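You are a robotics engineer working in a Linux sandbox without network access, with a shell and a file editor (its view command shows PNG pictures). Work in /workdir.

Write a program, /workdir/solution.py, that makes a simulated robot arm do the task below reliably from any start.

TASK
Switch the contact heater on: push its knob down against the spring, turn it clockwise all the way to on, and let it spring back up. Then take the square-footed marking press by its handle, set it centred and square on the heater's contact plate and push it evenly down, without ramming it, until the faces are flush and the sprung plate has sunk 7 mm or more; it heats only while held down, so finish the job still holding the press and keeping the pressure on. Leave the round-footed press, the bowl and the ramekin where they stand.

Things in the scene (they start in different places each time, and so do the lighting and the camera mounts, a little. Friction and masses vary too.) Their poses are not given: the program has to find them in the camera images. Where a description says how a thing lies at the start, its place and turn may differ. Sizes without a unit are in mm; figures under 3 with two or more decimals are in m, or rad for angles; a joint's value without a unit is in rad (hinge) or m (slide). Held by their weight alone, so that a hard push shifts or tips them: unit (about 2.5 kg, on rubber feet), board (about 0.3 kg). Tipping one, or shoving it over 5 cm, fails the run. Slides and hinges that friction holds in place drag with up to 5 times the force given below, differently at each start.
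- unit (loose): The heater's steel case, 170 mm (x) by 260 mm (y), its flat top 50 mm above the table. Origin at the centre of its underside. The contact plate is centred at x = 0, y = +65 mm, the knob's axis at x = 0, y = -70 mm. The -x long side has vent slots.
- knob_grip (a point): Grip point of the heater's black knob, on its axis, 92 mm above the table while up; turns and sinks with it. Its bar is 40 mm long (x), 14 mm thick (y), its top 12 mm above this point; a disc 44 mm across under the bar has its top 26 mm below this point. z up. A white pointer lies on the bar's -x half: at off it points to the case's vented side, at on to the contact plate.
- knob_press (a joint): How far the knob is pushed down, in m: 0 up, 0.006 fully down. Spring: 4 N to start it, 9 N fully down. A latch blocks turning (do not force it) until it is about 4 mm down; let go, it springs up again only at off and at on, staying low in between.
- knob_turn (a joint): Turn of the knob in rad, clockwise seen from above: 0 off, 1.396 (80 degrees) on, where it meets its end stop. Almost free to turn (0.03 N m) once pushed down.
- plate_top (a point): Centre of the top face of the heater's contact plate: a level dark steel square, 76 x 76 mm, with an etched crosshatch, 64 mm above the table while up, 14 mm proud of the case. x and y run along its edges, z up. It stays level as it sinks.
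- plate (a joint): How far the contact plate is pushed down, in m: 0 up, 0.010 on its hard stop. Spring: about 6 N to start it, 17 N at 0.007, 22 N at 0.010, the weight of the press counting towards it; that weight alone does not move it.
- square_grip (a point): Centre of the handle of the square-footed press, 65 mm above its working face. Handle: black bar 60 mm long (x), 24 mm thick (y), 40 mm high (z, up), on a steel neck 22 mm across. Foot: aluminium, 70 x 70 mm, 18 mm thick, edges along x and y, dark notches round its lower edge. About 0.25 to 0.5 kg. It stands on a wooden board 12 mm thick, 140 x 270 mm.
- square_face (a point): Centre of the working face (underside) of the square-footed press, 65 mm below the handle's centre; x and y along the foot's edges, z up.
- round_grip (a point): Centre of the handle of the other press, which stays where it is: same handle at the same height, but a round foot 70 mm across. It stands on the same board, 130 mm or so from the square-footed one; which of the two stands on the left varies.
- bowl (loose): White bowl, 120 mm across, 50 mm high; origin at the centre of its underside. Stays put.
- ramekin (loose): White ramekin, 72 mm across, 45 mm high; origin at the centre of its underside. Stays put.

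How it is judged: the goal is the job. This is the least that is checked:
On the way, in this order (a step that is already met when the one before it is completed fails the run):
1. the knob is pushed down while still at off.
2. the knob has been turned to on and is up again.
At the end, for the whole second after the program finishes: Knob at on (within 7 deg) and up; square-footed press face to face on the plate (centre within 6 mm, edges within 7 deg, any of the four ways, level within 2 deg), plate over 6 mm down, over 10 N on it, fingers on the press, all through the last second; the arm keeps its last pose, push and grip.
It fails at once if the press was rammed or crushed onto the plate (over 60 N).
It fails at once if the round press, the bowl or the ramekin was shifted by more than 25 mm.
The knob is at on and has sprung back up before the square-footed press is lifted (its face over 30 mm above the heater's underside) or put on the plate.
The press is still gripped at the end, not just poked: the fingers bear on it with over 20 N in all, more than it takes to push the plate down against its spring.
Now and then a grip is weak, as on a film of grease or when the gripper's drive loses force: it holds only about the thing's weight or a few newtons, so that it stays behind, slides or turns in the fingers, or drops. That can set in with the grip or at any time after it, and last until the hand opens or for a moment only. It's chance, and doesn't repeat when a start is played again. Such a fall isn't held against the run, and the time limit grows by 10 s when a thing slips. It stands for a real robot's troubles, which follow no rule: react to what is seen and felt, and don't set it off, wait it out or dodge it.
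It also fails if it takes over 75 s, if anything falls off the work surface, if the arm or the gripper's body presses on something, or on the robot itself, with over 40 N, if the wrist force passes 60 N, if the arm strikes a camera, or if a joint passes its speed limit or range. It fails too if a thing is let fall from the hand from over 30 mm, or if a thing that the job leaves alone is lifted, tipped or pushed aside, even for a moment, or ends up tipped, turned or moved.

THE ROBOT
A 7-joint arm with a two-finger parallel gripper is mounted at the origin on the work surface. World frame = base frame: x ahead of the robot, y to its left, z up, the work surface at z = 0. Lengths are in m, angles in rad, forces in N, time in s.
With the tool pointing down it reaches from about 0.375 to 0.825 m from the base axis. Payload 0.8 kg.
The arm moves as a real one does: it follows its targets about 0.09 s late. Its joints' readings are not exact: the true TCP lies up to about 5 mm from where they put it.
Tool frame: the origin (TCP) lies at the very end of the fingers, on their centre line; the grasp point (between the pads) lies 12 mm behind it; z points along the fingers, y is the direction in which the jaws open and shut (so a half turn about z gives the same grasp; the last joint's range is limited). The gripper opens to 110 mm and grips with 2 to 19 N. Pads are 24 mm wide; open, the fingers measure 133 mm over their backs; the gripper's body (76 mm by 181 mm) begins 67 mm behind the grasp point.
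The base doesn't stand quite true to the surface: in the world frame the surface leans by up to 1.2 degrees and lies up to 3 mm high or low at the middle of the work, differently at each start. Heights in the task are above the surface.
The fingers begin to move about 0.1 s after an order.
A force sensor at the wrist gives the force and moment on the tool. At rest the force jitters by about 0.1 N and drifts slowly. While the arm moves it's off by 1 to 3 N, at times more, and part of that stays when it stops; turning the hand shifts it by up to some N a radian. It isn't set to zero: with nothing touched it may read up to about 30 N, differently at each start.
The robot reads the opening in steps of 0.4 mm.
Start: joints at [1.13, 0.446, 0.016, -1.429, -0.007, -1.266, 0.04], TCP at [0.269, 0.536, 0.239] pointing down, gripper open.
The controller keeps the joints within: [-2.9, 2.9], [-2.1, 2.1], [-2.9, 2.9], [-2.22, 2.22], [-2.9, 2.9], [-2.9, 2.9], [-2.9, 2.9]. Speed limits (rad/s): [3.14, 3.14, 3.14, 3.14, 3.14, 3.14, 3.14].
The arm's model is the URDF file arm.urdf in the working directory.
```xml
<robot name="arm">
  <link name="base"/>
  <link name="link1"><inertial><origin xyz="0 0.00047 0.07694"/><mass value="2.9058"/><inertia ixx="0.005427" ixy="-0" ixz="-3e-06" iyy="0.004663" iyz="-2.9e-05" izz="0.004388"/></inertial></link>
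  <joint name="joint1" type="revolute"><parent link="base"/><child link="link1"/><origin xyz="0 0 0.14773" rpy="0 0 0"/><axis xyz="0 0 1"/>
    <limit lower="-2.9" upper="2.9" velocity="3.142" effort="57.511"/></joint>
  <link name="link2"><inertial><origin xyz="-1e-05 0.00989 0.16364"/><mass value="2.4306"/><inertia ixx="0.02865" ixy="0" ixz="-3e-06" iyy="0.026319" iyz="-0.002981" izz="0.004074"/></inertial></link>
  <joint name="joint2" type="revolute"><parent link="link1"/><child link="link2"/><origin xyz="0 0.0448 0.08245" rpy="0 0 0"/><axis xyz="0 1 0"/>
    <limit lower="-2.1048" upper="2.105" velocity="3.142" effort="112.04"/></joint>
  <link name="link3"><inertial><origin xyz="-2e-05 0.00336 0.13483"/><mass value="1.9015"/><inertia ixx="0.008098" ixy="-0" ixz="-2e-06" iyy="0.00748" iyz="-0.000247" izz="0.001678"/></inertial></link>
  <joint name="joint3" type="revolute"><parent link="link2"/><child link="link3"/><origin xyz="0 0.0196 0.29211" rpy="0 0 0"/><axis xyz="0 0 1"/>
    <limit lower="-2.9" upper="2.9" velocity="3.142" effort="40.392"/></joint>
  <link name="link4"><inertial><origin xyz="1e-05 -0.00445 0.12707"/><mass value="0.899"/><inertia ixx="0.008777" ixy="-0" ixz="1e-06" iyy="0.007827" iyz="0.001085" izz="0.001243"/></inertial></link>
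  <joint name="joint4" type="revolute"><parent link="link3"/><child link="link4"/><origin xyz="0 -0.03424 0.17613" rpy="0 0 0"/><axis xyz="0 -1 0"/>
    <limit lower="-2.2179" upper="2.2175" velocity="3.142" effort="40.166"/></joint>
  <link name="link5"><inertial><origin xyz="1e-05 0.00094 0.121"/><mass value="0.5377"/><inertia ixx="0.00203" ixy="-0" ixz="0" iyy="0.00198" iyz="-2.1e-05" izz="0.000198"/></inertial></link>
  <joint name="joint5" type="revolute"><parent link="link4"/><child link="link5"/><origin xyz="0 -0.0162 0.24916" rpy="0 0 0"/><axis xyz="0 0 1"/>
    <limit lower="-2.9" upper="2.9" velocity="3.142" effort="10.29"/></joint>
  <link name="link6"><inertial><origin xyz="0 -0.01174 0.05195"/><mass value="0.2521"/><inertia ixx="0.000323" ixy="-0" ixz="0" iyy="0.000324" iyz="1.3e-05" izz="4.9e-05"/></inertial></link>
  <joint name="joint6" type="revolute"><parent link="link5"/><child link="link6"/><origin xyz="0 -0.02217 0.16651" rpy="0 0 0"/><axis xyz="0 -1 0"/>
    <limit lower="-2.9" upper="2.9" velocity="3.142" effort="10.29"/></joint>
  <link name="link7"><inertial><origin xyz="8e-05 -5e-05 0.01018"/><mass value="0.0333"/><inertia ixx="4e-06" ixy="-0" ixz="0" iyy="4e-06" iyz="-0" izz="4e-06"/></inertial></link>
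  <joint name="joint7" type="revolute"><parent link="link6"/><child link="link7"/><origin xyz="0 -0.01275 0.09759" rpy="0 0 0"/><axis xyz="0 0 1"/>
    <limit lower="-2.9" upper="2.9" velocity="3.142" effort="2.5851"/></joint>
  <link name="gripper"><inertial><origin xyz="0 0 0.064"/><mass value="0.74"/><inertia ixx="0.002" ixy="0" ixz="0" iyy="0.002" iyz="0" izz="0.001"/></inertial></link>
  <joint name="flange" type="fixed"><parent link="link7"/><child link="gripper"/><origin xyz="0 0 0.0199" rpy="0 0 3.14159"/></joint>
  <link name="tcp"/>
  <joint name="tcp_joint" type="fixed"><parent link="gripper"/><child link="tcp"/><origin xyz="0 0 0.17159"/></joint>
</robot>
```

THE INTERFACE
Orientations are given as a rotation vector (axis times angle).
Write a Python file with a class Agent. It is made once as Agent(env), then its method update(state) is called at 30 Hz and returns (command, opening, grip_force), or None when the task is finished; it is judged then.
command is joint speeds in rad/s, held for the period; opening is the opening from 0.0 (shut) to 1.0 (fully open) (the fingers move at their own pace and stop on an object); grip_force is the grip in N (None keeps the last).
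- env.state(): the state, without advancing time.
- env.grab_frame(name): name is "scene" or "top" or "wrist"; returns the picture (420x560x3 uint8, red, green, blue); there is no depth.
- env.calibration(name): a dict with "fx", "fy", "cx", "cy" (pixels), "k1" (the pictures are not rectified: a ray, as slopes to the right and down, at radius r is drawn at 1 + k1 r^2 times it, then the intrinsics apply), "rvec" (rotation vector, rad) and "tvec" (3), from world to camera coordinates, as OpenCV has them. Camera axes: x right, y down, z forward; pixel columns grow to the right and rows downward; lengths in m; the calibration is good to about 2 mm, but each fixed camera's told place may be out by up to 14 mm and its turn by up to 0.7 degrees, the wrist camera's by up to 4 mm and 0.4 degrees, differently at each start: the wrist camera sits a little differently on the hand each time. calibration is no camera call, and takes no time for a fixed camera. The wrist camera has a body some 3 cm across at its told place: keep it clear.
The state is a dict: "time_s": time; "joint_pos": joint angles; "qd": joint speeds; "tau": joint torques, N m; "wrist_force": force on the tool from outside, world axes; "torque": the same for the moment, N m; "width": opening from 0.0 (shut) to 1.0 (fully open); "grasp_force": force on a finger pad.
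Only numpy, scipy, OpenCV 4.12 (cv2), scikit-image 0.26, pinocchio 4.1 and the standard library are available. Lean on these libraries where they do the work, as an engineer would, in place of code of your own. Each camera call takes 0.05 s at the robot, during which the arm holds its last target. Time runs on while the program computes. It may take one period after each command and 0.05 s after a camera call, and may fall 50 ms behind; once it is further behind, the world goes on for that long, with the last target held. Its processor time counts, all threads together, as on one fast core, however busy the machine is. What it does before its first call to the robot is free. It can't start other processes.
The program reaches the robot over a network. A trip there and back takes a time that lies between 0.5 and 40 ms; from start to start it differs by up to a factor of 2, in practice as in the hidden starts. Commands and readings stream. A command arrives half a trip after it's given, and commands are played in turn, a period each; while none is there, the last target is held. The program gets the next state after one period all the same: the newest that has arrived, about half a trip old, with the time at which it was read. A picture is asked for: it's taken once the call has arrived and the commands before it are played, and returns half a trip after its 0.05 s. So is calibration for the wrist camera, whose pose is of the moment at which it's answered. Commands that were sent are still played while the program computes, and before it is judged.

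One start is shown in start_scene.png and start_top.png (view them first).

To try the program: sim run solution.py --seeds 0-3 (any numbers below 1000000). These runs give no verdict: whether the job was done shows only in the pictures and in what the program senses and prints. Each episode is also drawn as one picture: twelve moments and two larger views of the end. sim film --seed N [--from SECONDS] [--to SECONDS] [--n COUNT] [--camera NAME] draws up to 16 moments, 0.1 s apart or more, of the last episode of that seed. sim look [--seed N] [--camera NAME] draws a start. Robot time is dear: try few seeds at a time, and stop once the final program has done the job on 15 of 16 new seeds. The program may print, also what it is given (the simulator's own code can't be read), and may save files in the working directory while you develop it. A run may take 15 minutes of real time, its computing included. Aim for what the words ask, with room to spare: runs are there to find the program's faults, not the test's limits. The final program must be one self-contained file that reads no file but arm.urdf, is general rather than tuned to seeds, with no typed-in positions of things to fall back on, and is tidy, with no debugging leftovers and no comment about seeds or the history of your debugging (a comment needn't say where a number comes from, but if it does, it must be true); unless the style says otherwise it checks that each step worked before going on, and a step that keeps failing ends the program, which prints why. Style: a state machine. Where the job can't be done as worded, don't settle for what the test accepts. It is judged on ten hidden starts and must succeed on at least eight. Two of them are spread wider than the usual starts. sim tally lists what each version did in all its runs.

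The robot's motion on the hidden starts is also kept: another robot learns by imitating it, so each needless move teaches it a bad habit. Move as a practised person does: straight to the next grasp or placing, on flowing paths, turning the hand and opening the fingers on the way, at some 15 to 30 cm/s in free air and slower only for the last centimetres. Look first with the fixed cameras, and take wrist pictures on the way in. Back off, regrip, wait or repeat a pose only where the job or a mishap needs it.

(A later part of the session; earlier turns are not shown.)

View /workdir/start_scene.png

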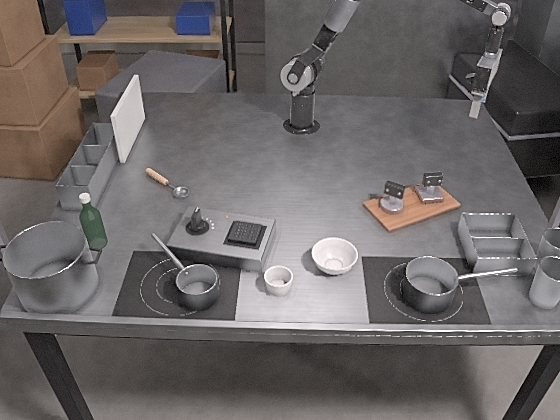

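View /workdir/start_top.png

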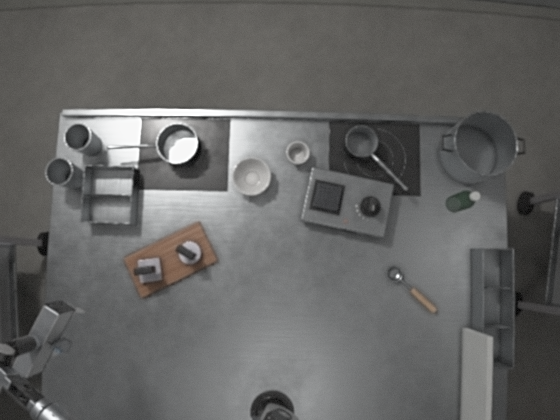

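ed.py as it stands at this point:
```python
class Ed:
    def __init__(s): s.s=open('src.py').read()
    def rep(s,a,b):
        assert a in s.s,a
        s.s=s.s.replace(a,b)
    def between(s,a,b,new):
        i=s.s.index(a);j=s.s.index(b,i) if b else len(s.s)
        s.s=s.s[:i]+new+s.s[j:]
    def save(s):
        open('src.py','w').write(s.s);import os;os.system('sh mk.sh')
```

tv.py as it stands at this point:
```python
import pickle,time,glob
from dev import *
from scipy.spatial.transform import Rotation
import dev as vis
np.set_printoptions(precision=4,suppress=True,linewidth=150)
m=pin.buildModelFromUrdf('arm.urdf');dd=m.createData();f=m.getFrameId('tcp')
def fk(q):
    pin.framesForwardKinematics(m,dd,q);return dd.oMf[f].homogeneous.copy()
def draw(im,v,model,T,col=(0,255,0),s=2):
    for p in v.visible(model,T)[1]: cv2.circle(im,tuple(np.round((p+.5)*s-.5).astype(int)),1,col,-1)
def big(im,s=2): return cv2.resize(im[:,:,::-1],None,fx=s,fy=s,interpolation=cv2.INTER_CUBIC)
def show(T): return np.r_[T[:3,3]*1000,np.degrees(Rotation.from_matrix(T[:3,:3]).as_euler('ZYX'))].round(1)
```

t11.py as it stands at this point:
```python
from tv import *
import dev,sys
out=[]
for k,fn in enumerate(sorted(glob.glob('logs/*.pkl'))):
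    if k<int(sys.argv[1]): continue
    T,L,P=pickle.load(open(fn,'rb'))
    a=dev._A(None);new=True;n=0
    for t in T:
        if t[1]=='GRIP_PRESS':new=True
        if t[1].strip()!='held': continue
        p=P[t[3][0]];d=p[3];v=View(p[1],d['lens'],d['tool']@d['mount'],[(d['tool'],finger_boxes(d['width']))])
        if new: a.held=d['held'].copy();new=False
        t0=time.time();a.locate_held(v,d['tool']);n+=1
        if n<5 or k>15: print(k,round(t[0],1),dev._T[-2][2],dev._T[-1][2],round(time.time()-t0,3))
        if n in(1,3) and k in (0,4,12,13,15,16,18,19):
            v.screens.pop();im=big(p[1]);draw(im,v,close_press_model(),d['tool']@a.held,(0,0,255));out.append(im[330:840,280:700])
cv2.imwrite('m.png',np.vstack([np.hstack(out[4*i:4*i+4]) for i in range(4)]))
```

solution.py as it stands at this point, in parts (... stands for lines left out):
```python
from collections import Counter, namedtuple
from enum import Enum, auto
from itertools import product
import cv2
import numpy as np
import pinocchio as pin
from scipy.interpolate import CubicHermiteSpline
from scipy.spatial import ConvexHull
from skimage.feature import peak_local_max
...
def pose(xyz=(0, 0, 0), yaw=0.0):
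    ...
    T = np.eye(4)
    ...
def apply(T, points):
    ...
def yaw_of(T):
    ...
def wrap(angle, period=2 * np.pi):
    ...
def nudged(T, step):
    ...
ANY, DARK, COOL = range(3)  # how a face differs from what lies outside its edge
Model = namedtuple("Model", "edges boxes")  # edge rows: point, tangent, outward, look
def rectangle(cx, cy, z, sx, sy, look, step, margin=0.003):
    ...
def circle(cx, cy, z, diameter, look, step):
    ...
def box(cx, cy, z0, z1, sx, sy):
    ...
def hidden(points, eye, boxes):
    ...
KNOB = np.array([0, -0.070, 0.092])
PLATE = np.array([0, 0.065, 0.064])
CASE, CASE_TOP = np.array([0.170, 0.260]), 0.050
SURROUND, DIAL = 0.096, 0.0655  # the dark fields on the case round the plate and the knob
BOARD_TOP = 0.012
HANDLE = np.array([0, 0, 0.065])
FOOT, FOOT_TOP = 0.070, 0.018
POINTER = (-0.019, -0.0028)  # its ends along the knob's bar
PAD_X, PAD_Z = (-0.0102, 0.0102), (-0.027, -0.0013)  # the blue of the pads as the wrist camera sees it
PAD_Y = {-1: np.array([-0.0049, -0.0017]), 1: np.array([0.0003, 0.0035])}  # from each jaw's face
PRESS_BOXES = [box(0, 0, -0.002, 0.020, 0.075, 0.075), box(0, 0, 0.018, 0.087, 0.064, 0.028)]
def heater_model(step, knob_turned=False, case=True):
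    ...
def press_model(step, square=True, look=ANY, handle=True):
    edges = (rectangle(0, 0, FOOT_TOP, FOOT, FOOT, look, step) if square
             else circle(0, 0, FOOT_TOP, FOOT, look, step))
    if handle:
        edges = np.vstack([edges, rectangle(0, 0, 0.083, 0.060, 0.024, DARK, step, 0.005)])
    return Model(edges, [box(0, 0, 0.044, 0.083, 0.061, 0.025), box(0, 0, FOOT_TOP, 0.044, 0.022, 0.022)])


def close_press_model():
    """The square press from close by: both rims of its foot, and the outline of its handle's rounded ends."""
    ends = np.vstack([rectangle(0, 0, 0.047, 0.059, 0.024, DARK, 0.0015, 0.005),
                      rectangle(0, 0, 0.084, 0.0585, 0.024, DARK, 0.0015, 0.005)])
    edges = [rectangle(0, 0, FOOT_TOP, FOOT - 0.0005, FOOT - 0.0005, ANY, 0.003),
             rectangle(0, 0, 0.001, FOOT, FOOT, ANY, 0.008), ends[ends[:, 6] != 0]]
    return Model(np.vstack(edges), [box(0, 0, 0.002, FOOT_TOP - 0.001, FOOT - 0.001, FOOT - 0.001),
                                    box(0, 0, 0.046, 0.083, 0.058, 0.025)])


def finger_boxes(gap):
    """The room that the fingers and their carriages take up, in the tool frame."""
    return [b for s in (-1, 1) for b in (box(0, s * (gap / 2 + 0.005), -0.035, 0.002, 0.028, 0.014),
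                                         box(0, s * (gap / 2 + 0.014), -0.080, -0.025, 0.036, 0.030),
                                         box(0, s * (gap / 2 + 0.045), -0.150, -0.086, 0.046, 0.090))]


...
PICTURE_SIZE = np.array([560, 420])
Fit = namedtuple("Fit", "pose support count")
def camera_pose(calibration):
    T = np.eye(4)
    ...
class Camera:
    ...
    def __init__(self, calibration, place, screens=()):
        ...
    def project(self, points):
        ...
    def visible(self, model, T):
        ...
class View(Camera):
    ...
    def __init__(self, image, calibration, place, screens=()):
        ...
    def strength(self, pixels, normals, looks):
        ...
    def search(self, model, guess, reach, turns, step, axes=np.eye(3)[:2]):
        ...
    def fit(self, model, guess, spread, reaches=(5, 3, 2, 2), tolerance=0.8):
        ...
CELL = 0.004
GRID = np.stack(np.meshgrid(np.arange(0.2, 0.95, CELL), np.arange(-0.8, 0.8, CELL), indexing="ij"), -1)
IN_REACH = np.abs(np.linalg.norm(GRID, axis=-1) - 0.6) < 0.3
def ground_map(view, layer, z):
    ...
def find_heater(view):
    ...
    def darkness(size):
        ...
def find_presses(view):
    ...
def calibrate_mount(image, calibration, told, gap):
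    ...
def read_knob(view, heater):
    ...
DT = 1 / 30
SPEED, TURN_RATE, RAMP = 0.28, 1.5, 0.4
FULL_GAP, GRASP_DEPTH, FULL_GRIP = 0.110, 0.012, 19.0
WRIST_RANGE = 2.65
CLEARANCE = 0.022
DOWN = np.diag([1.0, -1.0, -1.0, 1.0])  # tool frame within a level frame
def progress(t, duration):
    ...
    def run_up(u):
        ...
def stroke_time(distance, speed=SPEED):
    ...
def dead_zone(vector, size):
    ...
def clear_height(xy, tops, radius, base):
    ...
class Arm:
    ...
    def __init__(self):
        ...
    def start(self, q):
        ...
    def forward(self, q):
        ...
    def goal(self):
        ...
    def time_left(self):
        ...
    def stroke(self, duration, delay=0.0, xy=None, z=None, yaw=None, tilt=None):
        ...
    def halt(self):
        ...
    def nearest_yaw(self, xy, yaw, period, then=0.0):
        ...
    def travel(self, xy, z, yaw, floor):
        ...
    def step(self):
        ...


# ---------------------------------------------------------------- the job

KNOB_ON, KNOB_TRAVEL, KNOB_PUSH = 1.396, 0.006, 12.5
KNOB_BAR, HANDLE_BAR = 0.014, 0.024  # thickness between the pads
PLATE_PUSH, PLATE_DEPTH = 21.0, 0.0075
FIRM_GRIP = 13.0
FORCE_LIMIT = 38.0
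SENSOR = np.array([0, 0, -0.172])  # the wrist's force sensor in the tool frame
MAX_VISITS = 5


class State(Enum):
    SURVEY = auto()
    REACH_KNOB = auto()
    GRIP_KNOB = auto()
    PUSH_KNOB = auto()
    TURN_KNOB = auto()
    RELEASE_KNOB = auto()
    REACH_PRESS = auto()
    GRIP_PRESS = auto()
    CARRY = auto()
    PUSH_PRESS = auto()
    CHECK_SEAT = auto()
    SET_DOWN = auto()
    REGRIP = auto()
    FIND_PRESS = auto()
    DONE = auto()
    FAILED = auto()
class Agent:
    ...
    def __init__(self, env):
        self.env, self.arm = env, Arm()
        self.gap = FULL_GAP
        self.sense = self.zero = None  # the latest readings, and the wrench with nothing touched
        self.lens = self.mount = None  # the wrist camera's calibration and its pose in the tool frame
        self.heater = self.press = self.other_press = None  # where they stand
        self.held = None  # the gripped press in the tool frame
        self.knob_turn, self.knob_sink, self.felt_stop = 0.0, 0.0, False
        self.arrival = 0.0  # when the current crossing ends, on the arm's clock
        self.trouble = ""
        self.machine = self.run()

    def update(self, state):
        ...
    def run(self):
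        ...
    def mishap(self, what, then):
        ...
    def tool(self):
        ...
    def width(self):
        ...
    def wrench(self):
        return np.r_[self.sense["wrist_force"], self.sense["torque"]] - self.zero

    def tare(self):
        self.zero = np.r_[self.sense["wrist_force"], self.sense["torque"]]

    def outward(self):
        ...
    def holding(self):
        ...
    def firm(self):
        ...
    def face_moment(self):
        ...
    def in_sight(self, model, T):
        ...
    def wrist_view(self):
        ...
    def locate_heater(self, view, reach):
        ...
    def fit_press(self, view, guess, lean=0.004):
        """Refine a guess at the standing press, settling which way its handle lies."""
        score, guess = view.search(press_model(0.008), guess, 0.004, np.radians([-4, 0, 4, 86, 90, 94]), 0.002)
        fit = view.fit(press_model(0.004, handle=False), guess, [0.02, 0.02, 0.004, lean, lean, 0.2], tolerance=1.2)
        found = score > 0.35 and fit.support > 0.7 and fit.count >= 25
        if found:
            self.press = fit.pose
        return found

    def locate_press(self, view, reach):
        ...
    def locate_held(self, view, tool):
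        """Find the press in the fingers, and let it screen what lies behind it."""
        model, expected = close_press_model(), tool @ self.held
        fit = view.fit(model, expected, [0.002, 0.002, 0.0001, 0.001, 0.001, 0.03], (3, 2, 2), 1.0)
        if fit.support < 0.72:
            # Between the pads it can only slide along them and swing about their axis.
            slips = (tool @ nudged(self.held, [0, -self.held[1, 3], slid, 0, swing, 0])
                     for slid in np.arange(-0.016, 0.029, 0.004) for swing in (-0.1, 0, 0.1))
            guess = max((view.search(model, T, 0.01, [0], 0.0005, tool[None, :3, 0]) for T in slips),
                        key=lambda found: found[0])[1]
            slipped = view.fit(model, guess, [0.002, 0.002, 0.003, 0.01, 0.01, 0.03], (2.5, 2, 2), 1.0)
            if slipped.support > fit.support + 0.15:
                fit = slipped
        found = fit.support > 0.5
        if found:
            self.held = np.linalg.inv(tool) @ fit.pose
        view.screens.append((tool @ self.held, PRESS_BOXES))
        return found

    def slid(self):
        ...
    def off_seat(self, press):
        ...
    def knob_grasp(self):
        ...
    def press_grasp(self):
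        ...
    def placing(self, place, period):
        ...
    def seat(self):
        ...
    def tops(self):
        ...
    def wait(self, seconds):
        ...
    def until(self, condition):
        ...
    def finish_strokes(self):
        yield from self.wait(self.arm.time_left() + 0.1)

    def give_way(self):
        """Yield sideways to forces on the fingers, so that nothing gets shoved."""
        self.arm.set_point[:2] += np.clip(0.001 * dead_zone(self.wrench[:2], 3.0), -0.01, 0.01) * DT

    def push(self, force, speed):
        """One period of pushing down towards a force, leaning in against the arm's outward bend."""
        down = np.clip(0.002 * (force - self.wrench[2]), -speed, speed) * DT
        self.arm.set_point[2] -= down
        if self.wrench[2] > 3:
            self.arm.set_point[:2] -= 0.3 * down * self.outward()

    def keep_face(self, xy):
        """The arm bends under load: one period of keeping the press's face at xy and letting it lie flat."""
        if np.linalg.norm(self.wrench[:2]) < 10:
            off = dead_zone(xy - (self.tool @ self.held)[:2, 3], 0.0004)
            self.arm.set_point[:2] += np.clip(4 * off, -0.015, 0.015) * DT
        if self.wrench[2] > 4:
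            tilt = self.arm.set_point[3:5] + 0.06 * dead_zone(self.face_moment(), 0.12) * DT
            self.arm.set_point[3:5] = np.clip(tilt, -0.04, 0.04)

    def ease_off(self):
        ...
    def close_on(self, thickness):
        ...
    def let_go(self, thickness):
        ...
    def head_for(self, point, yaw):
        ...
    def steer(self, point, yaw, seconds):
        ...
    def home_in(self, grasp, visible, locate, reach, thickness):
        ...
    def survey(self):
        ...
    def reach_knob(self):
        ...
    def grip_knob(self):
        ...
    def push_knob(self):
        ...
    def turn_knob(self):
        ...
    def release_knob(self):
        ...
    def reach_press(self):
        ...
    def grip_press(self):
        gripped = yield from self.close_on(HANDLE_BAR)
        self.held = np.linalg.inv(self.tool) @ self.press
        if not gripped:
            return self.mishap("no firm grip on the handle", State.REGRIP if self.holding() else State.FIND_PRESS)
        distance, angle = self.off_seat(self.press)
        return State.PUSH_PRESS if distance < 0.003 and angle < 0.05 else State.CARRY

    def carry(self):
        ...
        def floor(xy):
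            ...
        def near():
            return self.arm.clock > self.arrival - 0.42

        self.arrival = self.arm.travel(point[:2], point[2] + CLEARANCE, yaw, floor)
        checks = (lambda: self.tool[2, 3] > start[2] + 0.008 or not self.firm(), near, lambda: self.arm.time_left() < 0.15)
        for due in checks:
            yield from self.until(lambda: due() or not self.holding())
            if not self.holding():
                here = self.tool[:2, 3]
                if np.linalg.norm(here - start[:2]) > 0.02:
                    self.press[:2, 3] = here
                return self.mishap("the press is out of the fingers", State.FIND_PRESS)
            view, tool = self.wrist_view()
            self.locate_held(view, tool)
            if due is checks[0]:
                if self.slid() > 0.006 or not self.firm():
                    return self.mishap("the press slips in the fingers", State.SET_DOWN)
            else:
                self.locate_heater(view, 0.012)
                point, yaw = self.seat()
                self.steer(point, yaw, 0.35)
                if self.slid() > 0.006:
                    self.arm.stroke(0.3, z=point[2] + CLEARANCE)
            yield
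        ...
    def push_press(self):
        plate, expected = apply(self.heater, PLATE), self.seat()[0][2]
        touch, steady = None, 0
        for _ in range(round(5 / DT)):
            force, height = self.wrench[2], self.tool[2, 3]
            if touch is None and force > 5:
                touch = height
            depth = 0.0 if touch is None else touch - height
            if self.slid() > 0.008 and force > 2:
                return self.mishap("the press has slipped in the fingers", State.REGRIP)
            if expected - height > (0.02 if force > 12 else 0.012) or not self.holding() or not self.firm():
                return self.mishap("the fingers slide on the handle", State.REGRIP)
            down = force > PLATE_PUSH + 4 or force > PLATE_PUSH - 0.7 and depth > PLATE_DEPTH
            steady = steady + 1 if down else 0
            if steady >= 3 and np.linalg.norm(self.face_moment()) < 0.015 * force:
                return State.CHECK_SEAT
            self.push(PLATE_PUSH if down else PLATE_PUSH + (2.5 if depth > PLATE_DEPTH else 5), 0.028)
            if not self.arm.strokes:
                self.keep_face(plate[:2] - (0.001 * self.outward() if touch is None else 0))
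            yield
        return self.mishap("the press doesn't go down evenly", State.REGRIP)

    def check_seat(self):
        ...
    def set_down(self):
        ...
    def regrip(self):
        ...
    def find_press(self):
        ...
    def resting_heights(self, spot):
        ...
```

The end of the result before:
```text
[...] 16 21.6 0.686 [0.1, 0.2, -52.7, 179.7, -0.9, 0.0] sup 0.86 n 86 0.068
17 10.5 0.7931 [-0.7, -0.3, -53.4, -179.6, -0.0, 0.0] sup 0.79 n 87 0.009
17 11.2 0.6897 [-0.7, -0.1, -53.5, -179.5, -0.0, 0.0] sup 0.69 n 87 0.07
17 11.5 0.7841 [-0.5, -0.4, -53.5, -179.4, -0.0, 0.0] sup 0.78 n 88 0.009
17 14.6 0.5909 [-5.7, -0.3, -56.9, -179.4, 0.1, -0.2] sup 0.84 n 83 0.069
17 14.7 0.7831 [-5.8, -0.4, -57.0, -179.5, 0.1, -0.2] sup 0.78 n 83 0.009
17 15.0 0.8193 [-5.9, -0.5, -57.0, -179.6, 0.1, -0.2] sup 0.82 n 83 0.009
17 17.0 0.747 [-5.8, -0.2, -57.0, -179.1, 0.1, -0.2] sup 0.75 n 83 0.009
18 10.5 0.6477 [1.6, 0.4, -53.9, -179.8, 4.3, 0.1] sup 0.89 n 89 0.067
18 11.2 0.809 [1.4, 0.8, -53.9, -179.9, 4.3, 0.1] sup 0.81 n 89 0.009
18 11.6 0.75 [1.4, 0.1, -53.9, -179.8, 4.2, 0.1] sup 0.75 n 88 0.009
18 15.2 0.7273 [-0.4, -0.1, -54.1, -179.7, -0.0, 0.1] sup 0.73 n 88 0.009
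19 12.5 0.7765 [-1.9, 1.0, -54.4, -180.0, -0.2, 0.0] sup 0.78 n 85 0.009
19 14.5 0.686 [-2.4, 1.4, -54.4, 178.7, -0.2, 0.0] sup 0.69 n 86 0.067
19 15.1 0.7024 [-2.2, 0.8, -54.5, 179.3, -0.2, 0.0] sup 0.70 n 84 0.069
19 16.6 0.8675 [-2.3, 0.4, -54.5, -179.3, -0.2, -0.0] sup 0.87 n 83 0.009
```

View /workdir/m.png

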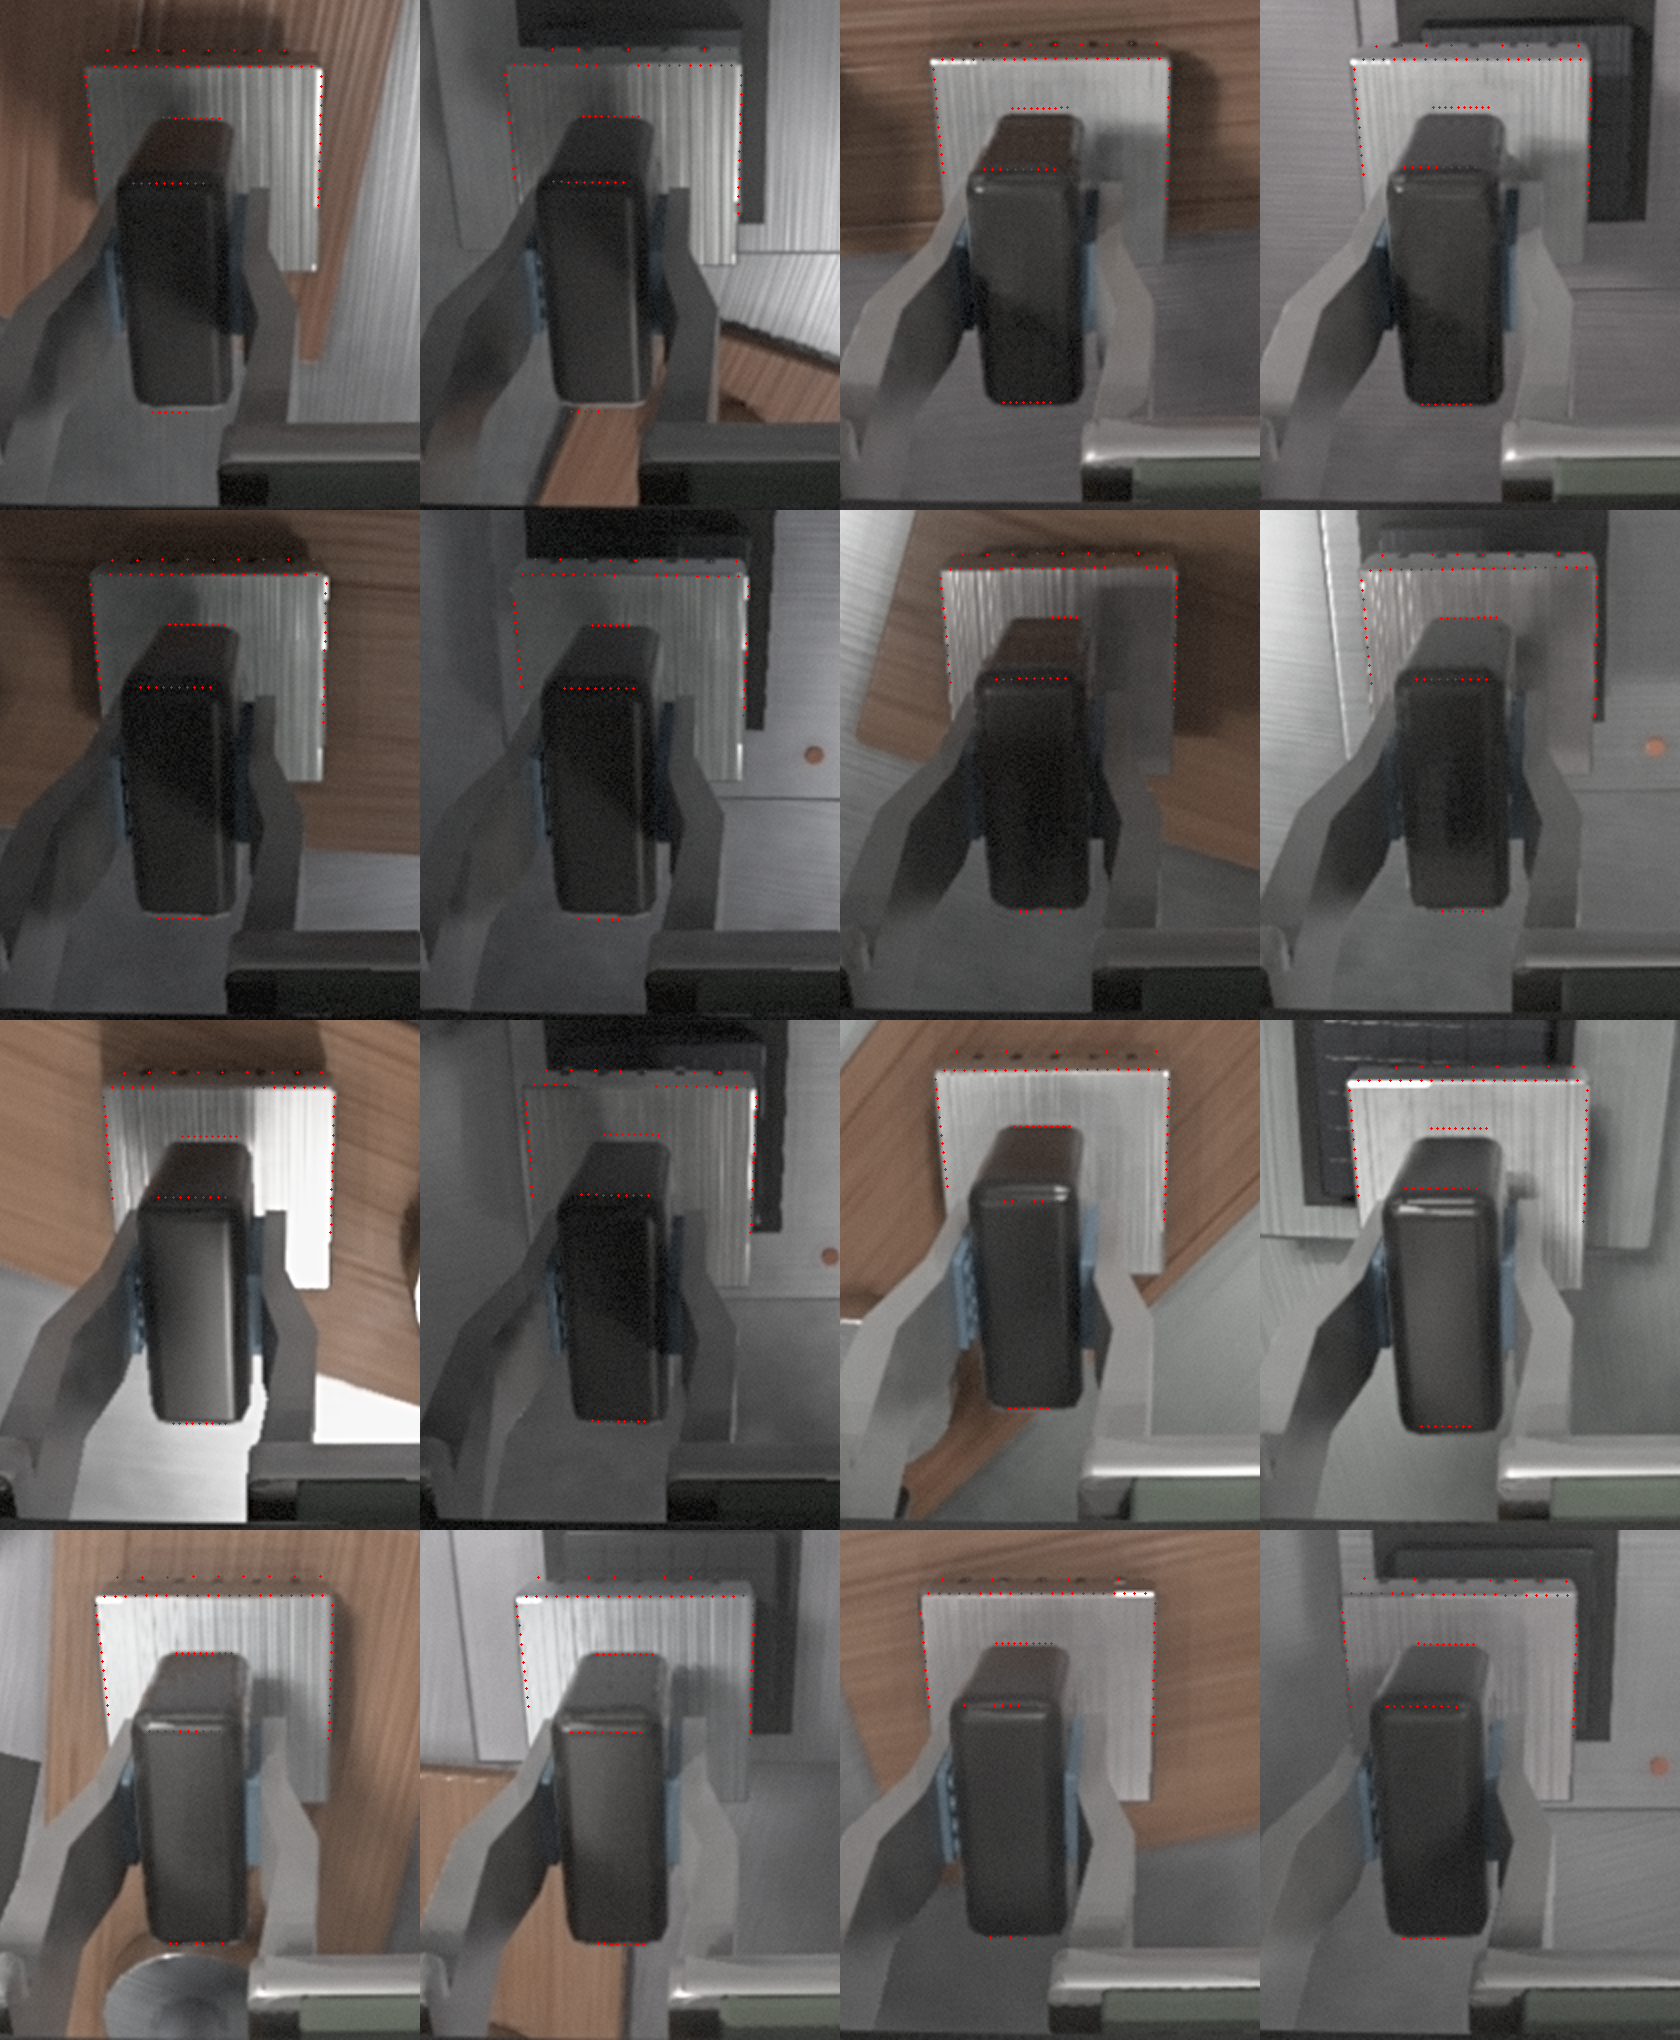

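```bash
cd /workdir; python - <<'E'
from ed import Ed
e=Ed()
e.between("def close_press_model","def finger_boxes",'''def foot_model(handle):
    """The square press from close by: both rims of its foot and, if wanted, the outline of its handle's ends."""
    edges = [rectangle(0, 0, FOOT_TOP, FOOT - 0.0005, FOOT - 0.0005, ANY, 0.003),
             rectangle(0, 0, 0.001, FOOT, FOOT, ANY, 0.008)]
    if handle:
        for z in (0.047, 0.084):
            rim = rectangle(0, 0, z, 0.0585, 0.024, DARK, 0.002, 0.005)
            edges.append(rim[rim[:, 6] != 0])
    return Model(np.vstack(edges), [box(0, 0, 0.002, FOOT_TOP - 0.001, FOOT - 0.001, FOOT - 0.001),
                                    box(0, 0, 0.046, 0.083, 0.058, 0.025)])


''')
e.between("        model, expected = close_press_model()","        trace(\"held\"","""        model, expected = foot_model(handle=False), tool @ self.held
        fit = view.fit(model, expected, [0.002, 0.002, 0.0001, 0.001, 0.001, 0.03], (3, 2, 2), 1.0)
        moved = abs((fit.pose[:3, 3] - expected[:3, 3]) @ tool[:3, 0])
        trace("unslid", fit.support, moved)
        if fit.support < 0.55 or moved > 0.0012:
            # Between the pads it can only move in their plane.
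            whole = foot_model(handle=True)
            slips = (tool @ nudged(self.held, [0, -self.held[1, 3], slid, 0, 0, 0])
                     for slid in np.arange(-0.015, 0.031, 0.003))
            guess = max((view.search(whole, T, 0.01, [0], 0.0005, tool[None, :3, 0]) for T in slips),
                        key=lambda found: found[0])[1]
            slipped = view.fit(model, guess, [0.002, 0.002, 0.001, 0.001, 0.001, 0.03], (2.5, 2, 2), 1.0)
            fit = max(fit, slipped, key=lambda f: f.support)
""")
e.rep("""        fit = view.fit(press_model(0.004, handle=False), guess, [0.02, 0.02, 0.004, lean, lean, 0.2], tolerance=1.2)
""","""        guess = view.search(foot_model(handle=True), guess, 0.006, np.radians([-2, 0, 2]), 0.001)[1]
        fit = view.fit(press_model(0.004, handle=False), guess, [0.02, 0.02, 0.004, lean, lean, 0.2], (4, 3, 2, 2), 1.2)
""")
e.between("    def push(self","    def keep_face",'''    def push(self, force, speed):
        """One period of pushing down towards a force, leaning in as much as the load bends the arm outwards."""
        self.arm.set_point[2] -= np.clip(0.002 * (force - self.wrench[2]), -speed, speed) * DT
        more = 0.5 * (0.00022 * max(self.wrench[2], 0) - self.lean)
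        self.lean += more
        self.arm.set_point[:2] -= more * self.outward()

''')
e.rep('''self.sense["torque"]]

    def outward''','''self.sense["torque"]]
        self.lean = 0.0

    def outward''')
e.rep("        self.trouble = \"\"\n","        self.lean = 0.0  # how far the set point has been moved in against the arm's bend\n        self.trouble = \"\"\n")
e.rep("""        return State.PUSH_PRESS if distance < 0.003 and angle < 0.05 else State.CARRY
""","""        if distance > 0.003 or angle > 0.05:
            return State.CARRY
        self.zero[2] -= PRESS_WEIGHT  # it already stands on the plate
        return State.PUSH_PRESS
""")
e.rep("FIRM_GRIP = 13.0\n","PRESS_WEIGHT = 3.5\nFIRM_GRIP = 13.0\n")
e.rep("self.slid() > 0.008 and force > 2","self.slid() > 0.008 and force > 4")
e.rep("""                if self.slid() > 0.006:
                    self.arm.stroke(0.3, z=point[2] + CLEARANCE)
""","""                if point[2] + 0.008 > self.arm.goal[2]:
                    self.arm.stroke(0.35, z=point[2] + 0.008)
""")
e.save()
E
sed -i 's/close_press_model()/foot_model(True)/' t11.py; python t11.py 0 | awk '{print}' | cut -c1-90 | awk '$1>11 || $3<0.6 || $4>0.0012'
cat > t12.py <<'E'
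from tv import *
import dev,sys
for k,fn in enumerate(sorted(glob.glob('logs/*.pkl'))):
    T,L,P=pickle.load(open(fn,'rb'))
    a=dev._A(None)
    for t in T:
        if t[1].strip()!='press': continue
        p=P[t[3][0]];d=p[3];v=View(p[1],d['lens'],d['tool']@d['mount'],[(d['tool'],finger_boxes(d['width']))])
        a.press=d['press'];t0=time.time();ok=a.locate_press(v,.028);o=np.array(eval(t[2].split(' sup')[0]));n=show(a.press)
        if not ok or np.abs(o-n)[:2].max()>1.2: print(k,round(t[0],1),ok,dev._T[-1][2],dev._T[-2][2],'old',t[2],round(time.time()-t0,3))
E
python t12.py
```

```text
0 15.9 0.7368 0.0018 [-1.0, -1.9, -51.8, 179.9, 0.1, 0.1] sup 0.93 n 57 0.039
12 9.2 0.8644 0.0005 [-0.5, 0.1, -53.7, -179.7, -0.1, -0.0] sup 0.86 n 59 0.007
12 11.0 0.8136 0.0006 [0.1, 0.1, -53.7, -179.6, -0.1, -0.0] sup 0.81 n 59 0.007
12 11.7 0.6897 0.0009 [-0.8, -0.2, -53.7, 179.5, -0.0, -0.0] sup 0.69 n 58 0.007
12 13.6 0.7193 0.0011 [-1.9, -0.7, -53.6, 180.0, -0.1, -0.0] sup 0.72 n 57 0.008
13 11.5 0.9138 0.001 [0.2, -0.4, -52.9, 0.4, -0.1, 0.0] sup 0.91 n 58 0.008
13 13.1 0.661 0.0 [0.2, -0.5, -52.9, 0.8, -0.1, 0.0] sup 0.66 n 59 0.009
13 13.6 0.7931 0.0003 [-0.1, -0.7, -52.9, 0.7, -0.1, 0.0] sup 0.79 n 58 0.008
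13 15.1 0.7931 0.0 [-0.0, -0.3, -52.9, 0.9, -0.1, 0.0] sup 0.79 n 58 0.008
14 9.3 0.8644 0.0002 [0.1, 0.1, -53.5, 0.8, 0.0, 0.1] sup 0.86 n 59 0.009
14 10.6 0.8475 0.0004 [-0.3, 0.4, -53.5, 0.1, 0.0, 0.1] sup 0.85 n 59 0.009
14 11.3 0.8644 0.0001 [-0.2, 0.5, -53.5, 0.2, 0.0, 0.1] sup 0.86 n 59 0.009
14 12.8 0.9655 0.0003 [-0.5, 0.2, -53.5, 0.1, 0.0, 0.1] sup 0.97 n 58 0.008
15 9.3 0.9661 0.001 [-0.4, -0.2, -54.0, -0.0, 0.2, 0.0] sup 0.97 n 59 0.008
15 10.7 0.6333 0.0 [-0.4, 0.2, -54.0, -0.6, 0.2, 0.0] sup 0.63 n 60 0.008
15 11.4 0.7833 0.0005 [0.1, -0.4, -54.0, -0.7, 0.2, 0.0] sup 0.78 n 60 0.008
15 13.1 0.7797 0.0007 [-0.7, -0.8, -54.0, -0.1, 0.2, 0.0] sup 0.78 n 59 0.011
16 11.9 0.6833 0.0016 [0.7, 0.2, -56.8, 179.9, 0.0, 0.0] sup 0.92 n 59 0.054
16 13.5 0.4194 0.0024 [3.4, 0.6, -73.2, 179.1, 0.0, 0.0] sup 0.81 n 67 0.052
16 16.5 0.9483 0.0003 [-1.7, 1.2, -53.3, 179.6, -0.9, -1.1] sup 0.95 n 58 0.011
16 16.6 0.8966 0.0 [-1.7, 1.4, -53.3, 179.7, -0.9, -1.1] sup 0.90 n 58 0.011
16 16.9 0.9655 0.0 [-1.7, 0.9, -53.3, 179.8, -0.9, -1.1] sup 0.97 n 58 0.011
16 19.6 0.9492 0.0002 [0.3, 0.6, -54.1, 179.9, 0.0, 0.2] sup 0.95 n 59 0.011
16 19.7 0.9655 0.0 [0.2, 0.5, -54.1, 179.8, 0.0, 0.2] sup 0.97 n 58 0.011
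16 20.0 0.9828 0.0 [0.3, 0.2, -54.1, 179.8, 0.0, 0.2] sup 0.98 n 58 0.011
16 21.6 0.8793 0.0001 [0.2, 0.3, -54.1, 179.8, 0.0, 0.2] sup 0.88 n 58 0.011
17 10.5 0.8793 0.0009 [-0.7, -0.3, -53.4, -179.5, -0.0, 0.0] sup 0.88 n 58 0.011
17 11.2 0.8448 0.0001 [-0.7, -0.1, -53.4, -179.6, -0.0, 0.0] sup 0.84 n 58 0.011
17 11.5 0.8814 0.0002 [-0.5, -0.4, -53.4, -179.3, -0.0, 0.0] sup 0.88 n 59 0.011
17 14.6 0.8475 0.0007 [-0.4, -0.1, -54.4, -179.7, -0.2, -0.0] sup 0.85 n 59 0.012
17 14.7 0.7627 0.0002 [-0.2, -0.1, -54.4, -179.8, -0.2, -0.0] sup 0.76 n 59 0.011
17 15.0 0.7458 0.0001 [-0.1, -0.2, -54.4, -179.7, -0.2, -0.0] sup 0.75 n 59 0.011
17 17.0 0.7241 0.001 [-1.1, 0.3, -54.3, 179.4, -0.2, -0.0] sup 0.72 n 58 0.011
18 10.5 0.9492 0.0004 [-0.6, 0.4, -53.5, -179.7, 0.0, 0.1] sup 0.95 n 59 0.011
18 11.2 0.8983 0.0002 [-0.8, 0.8, -53.5, -179.9, 0.0, 0.1] sup 0.90 n 59 0.01
18 11.6 0.9492 0.0 [-0.8, 0.1, -53.5, -179.6, 0.0, 0.1] sup 0.95 n 59 0.012
18 15.2 0.9322 0.0001 [-0.4, -0.1, -54.1, -179.7, -0.0, 0.1] sup 0.93 n 59 0.011
19 12.5 0.931 0.0005 [-1.9, 1.0, -54.4, -179.9, -0.2, 0.0] sup 0.93 n 58 0.011
19 14.5 0.7414 0.0005 [-2.3, 1.3, -54.4, 179.1, -0.2, 0.0] sup 0.74 n 58 0.011
19 15.1 0.7895 0.0002 [-2.1, 0.7, -54.4, 179.4, -0.2, 0.0] sup 0.79 n 57 0.011
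19 16.6 0.9123 0.0001 [-2.2, 0.4, -54.4, -179.3, -0.2, 0.0] sup 0.91 n 57 0.011
16 14.4 False 0.2813 [475.4, -231.8, 5.9, 121.0, 0.0, -0.0] sup 0.27 n 51 old [474.9, -215.8, 60.9, 83.0, -0.9, -1.1] sup 1.00 n 59 0.053
17 13.6 True 0.5674 [544.8, -116.5, 61.1, 172.0, 0.0, -0.0] sup 0.94 n 49 old [548.9, -117.1, 61.2, 171.7, -0.0, -0.0] sup 0.86 n 50 0.047
```

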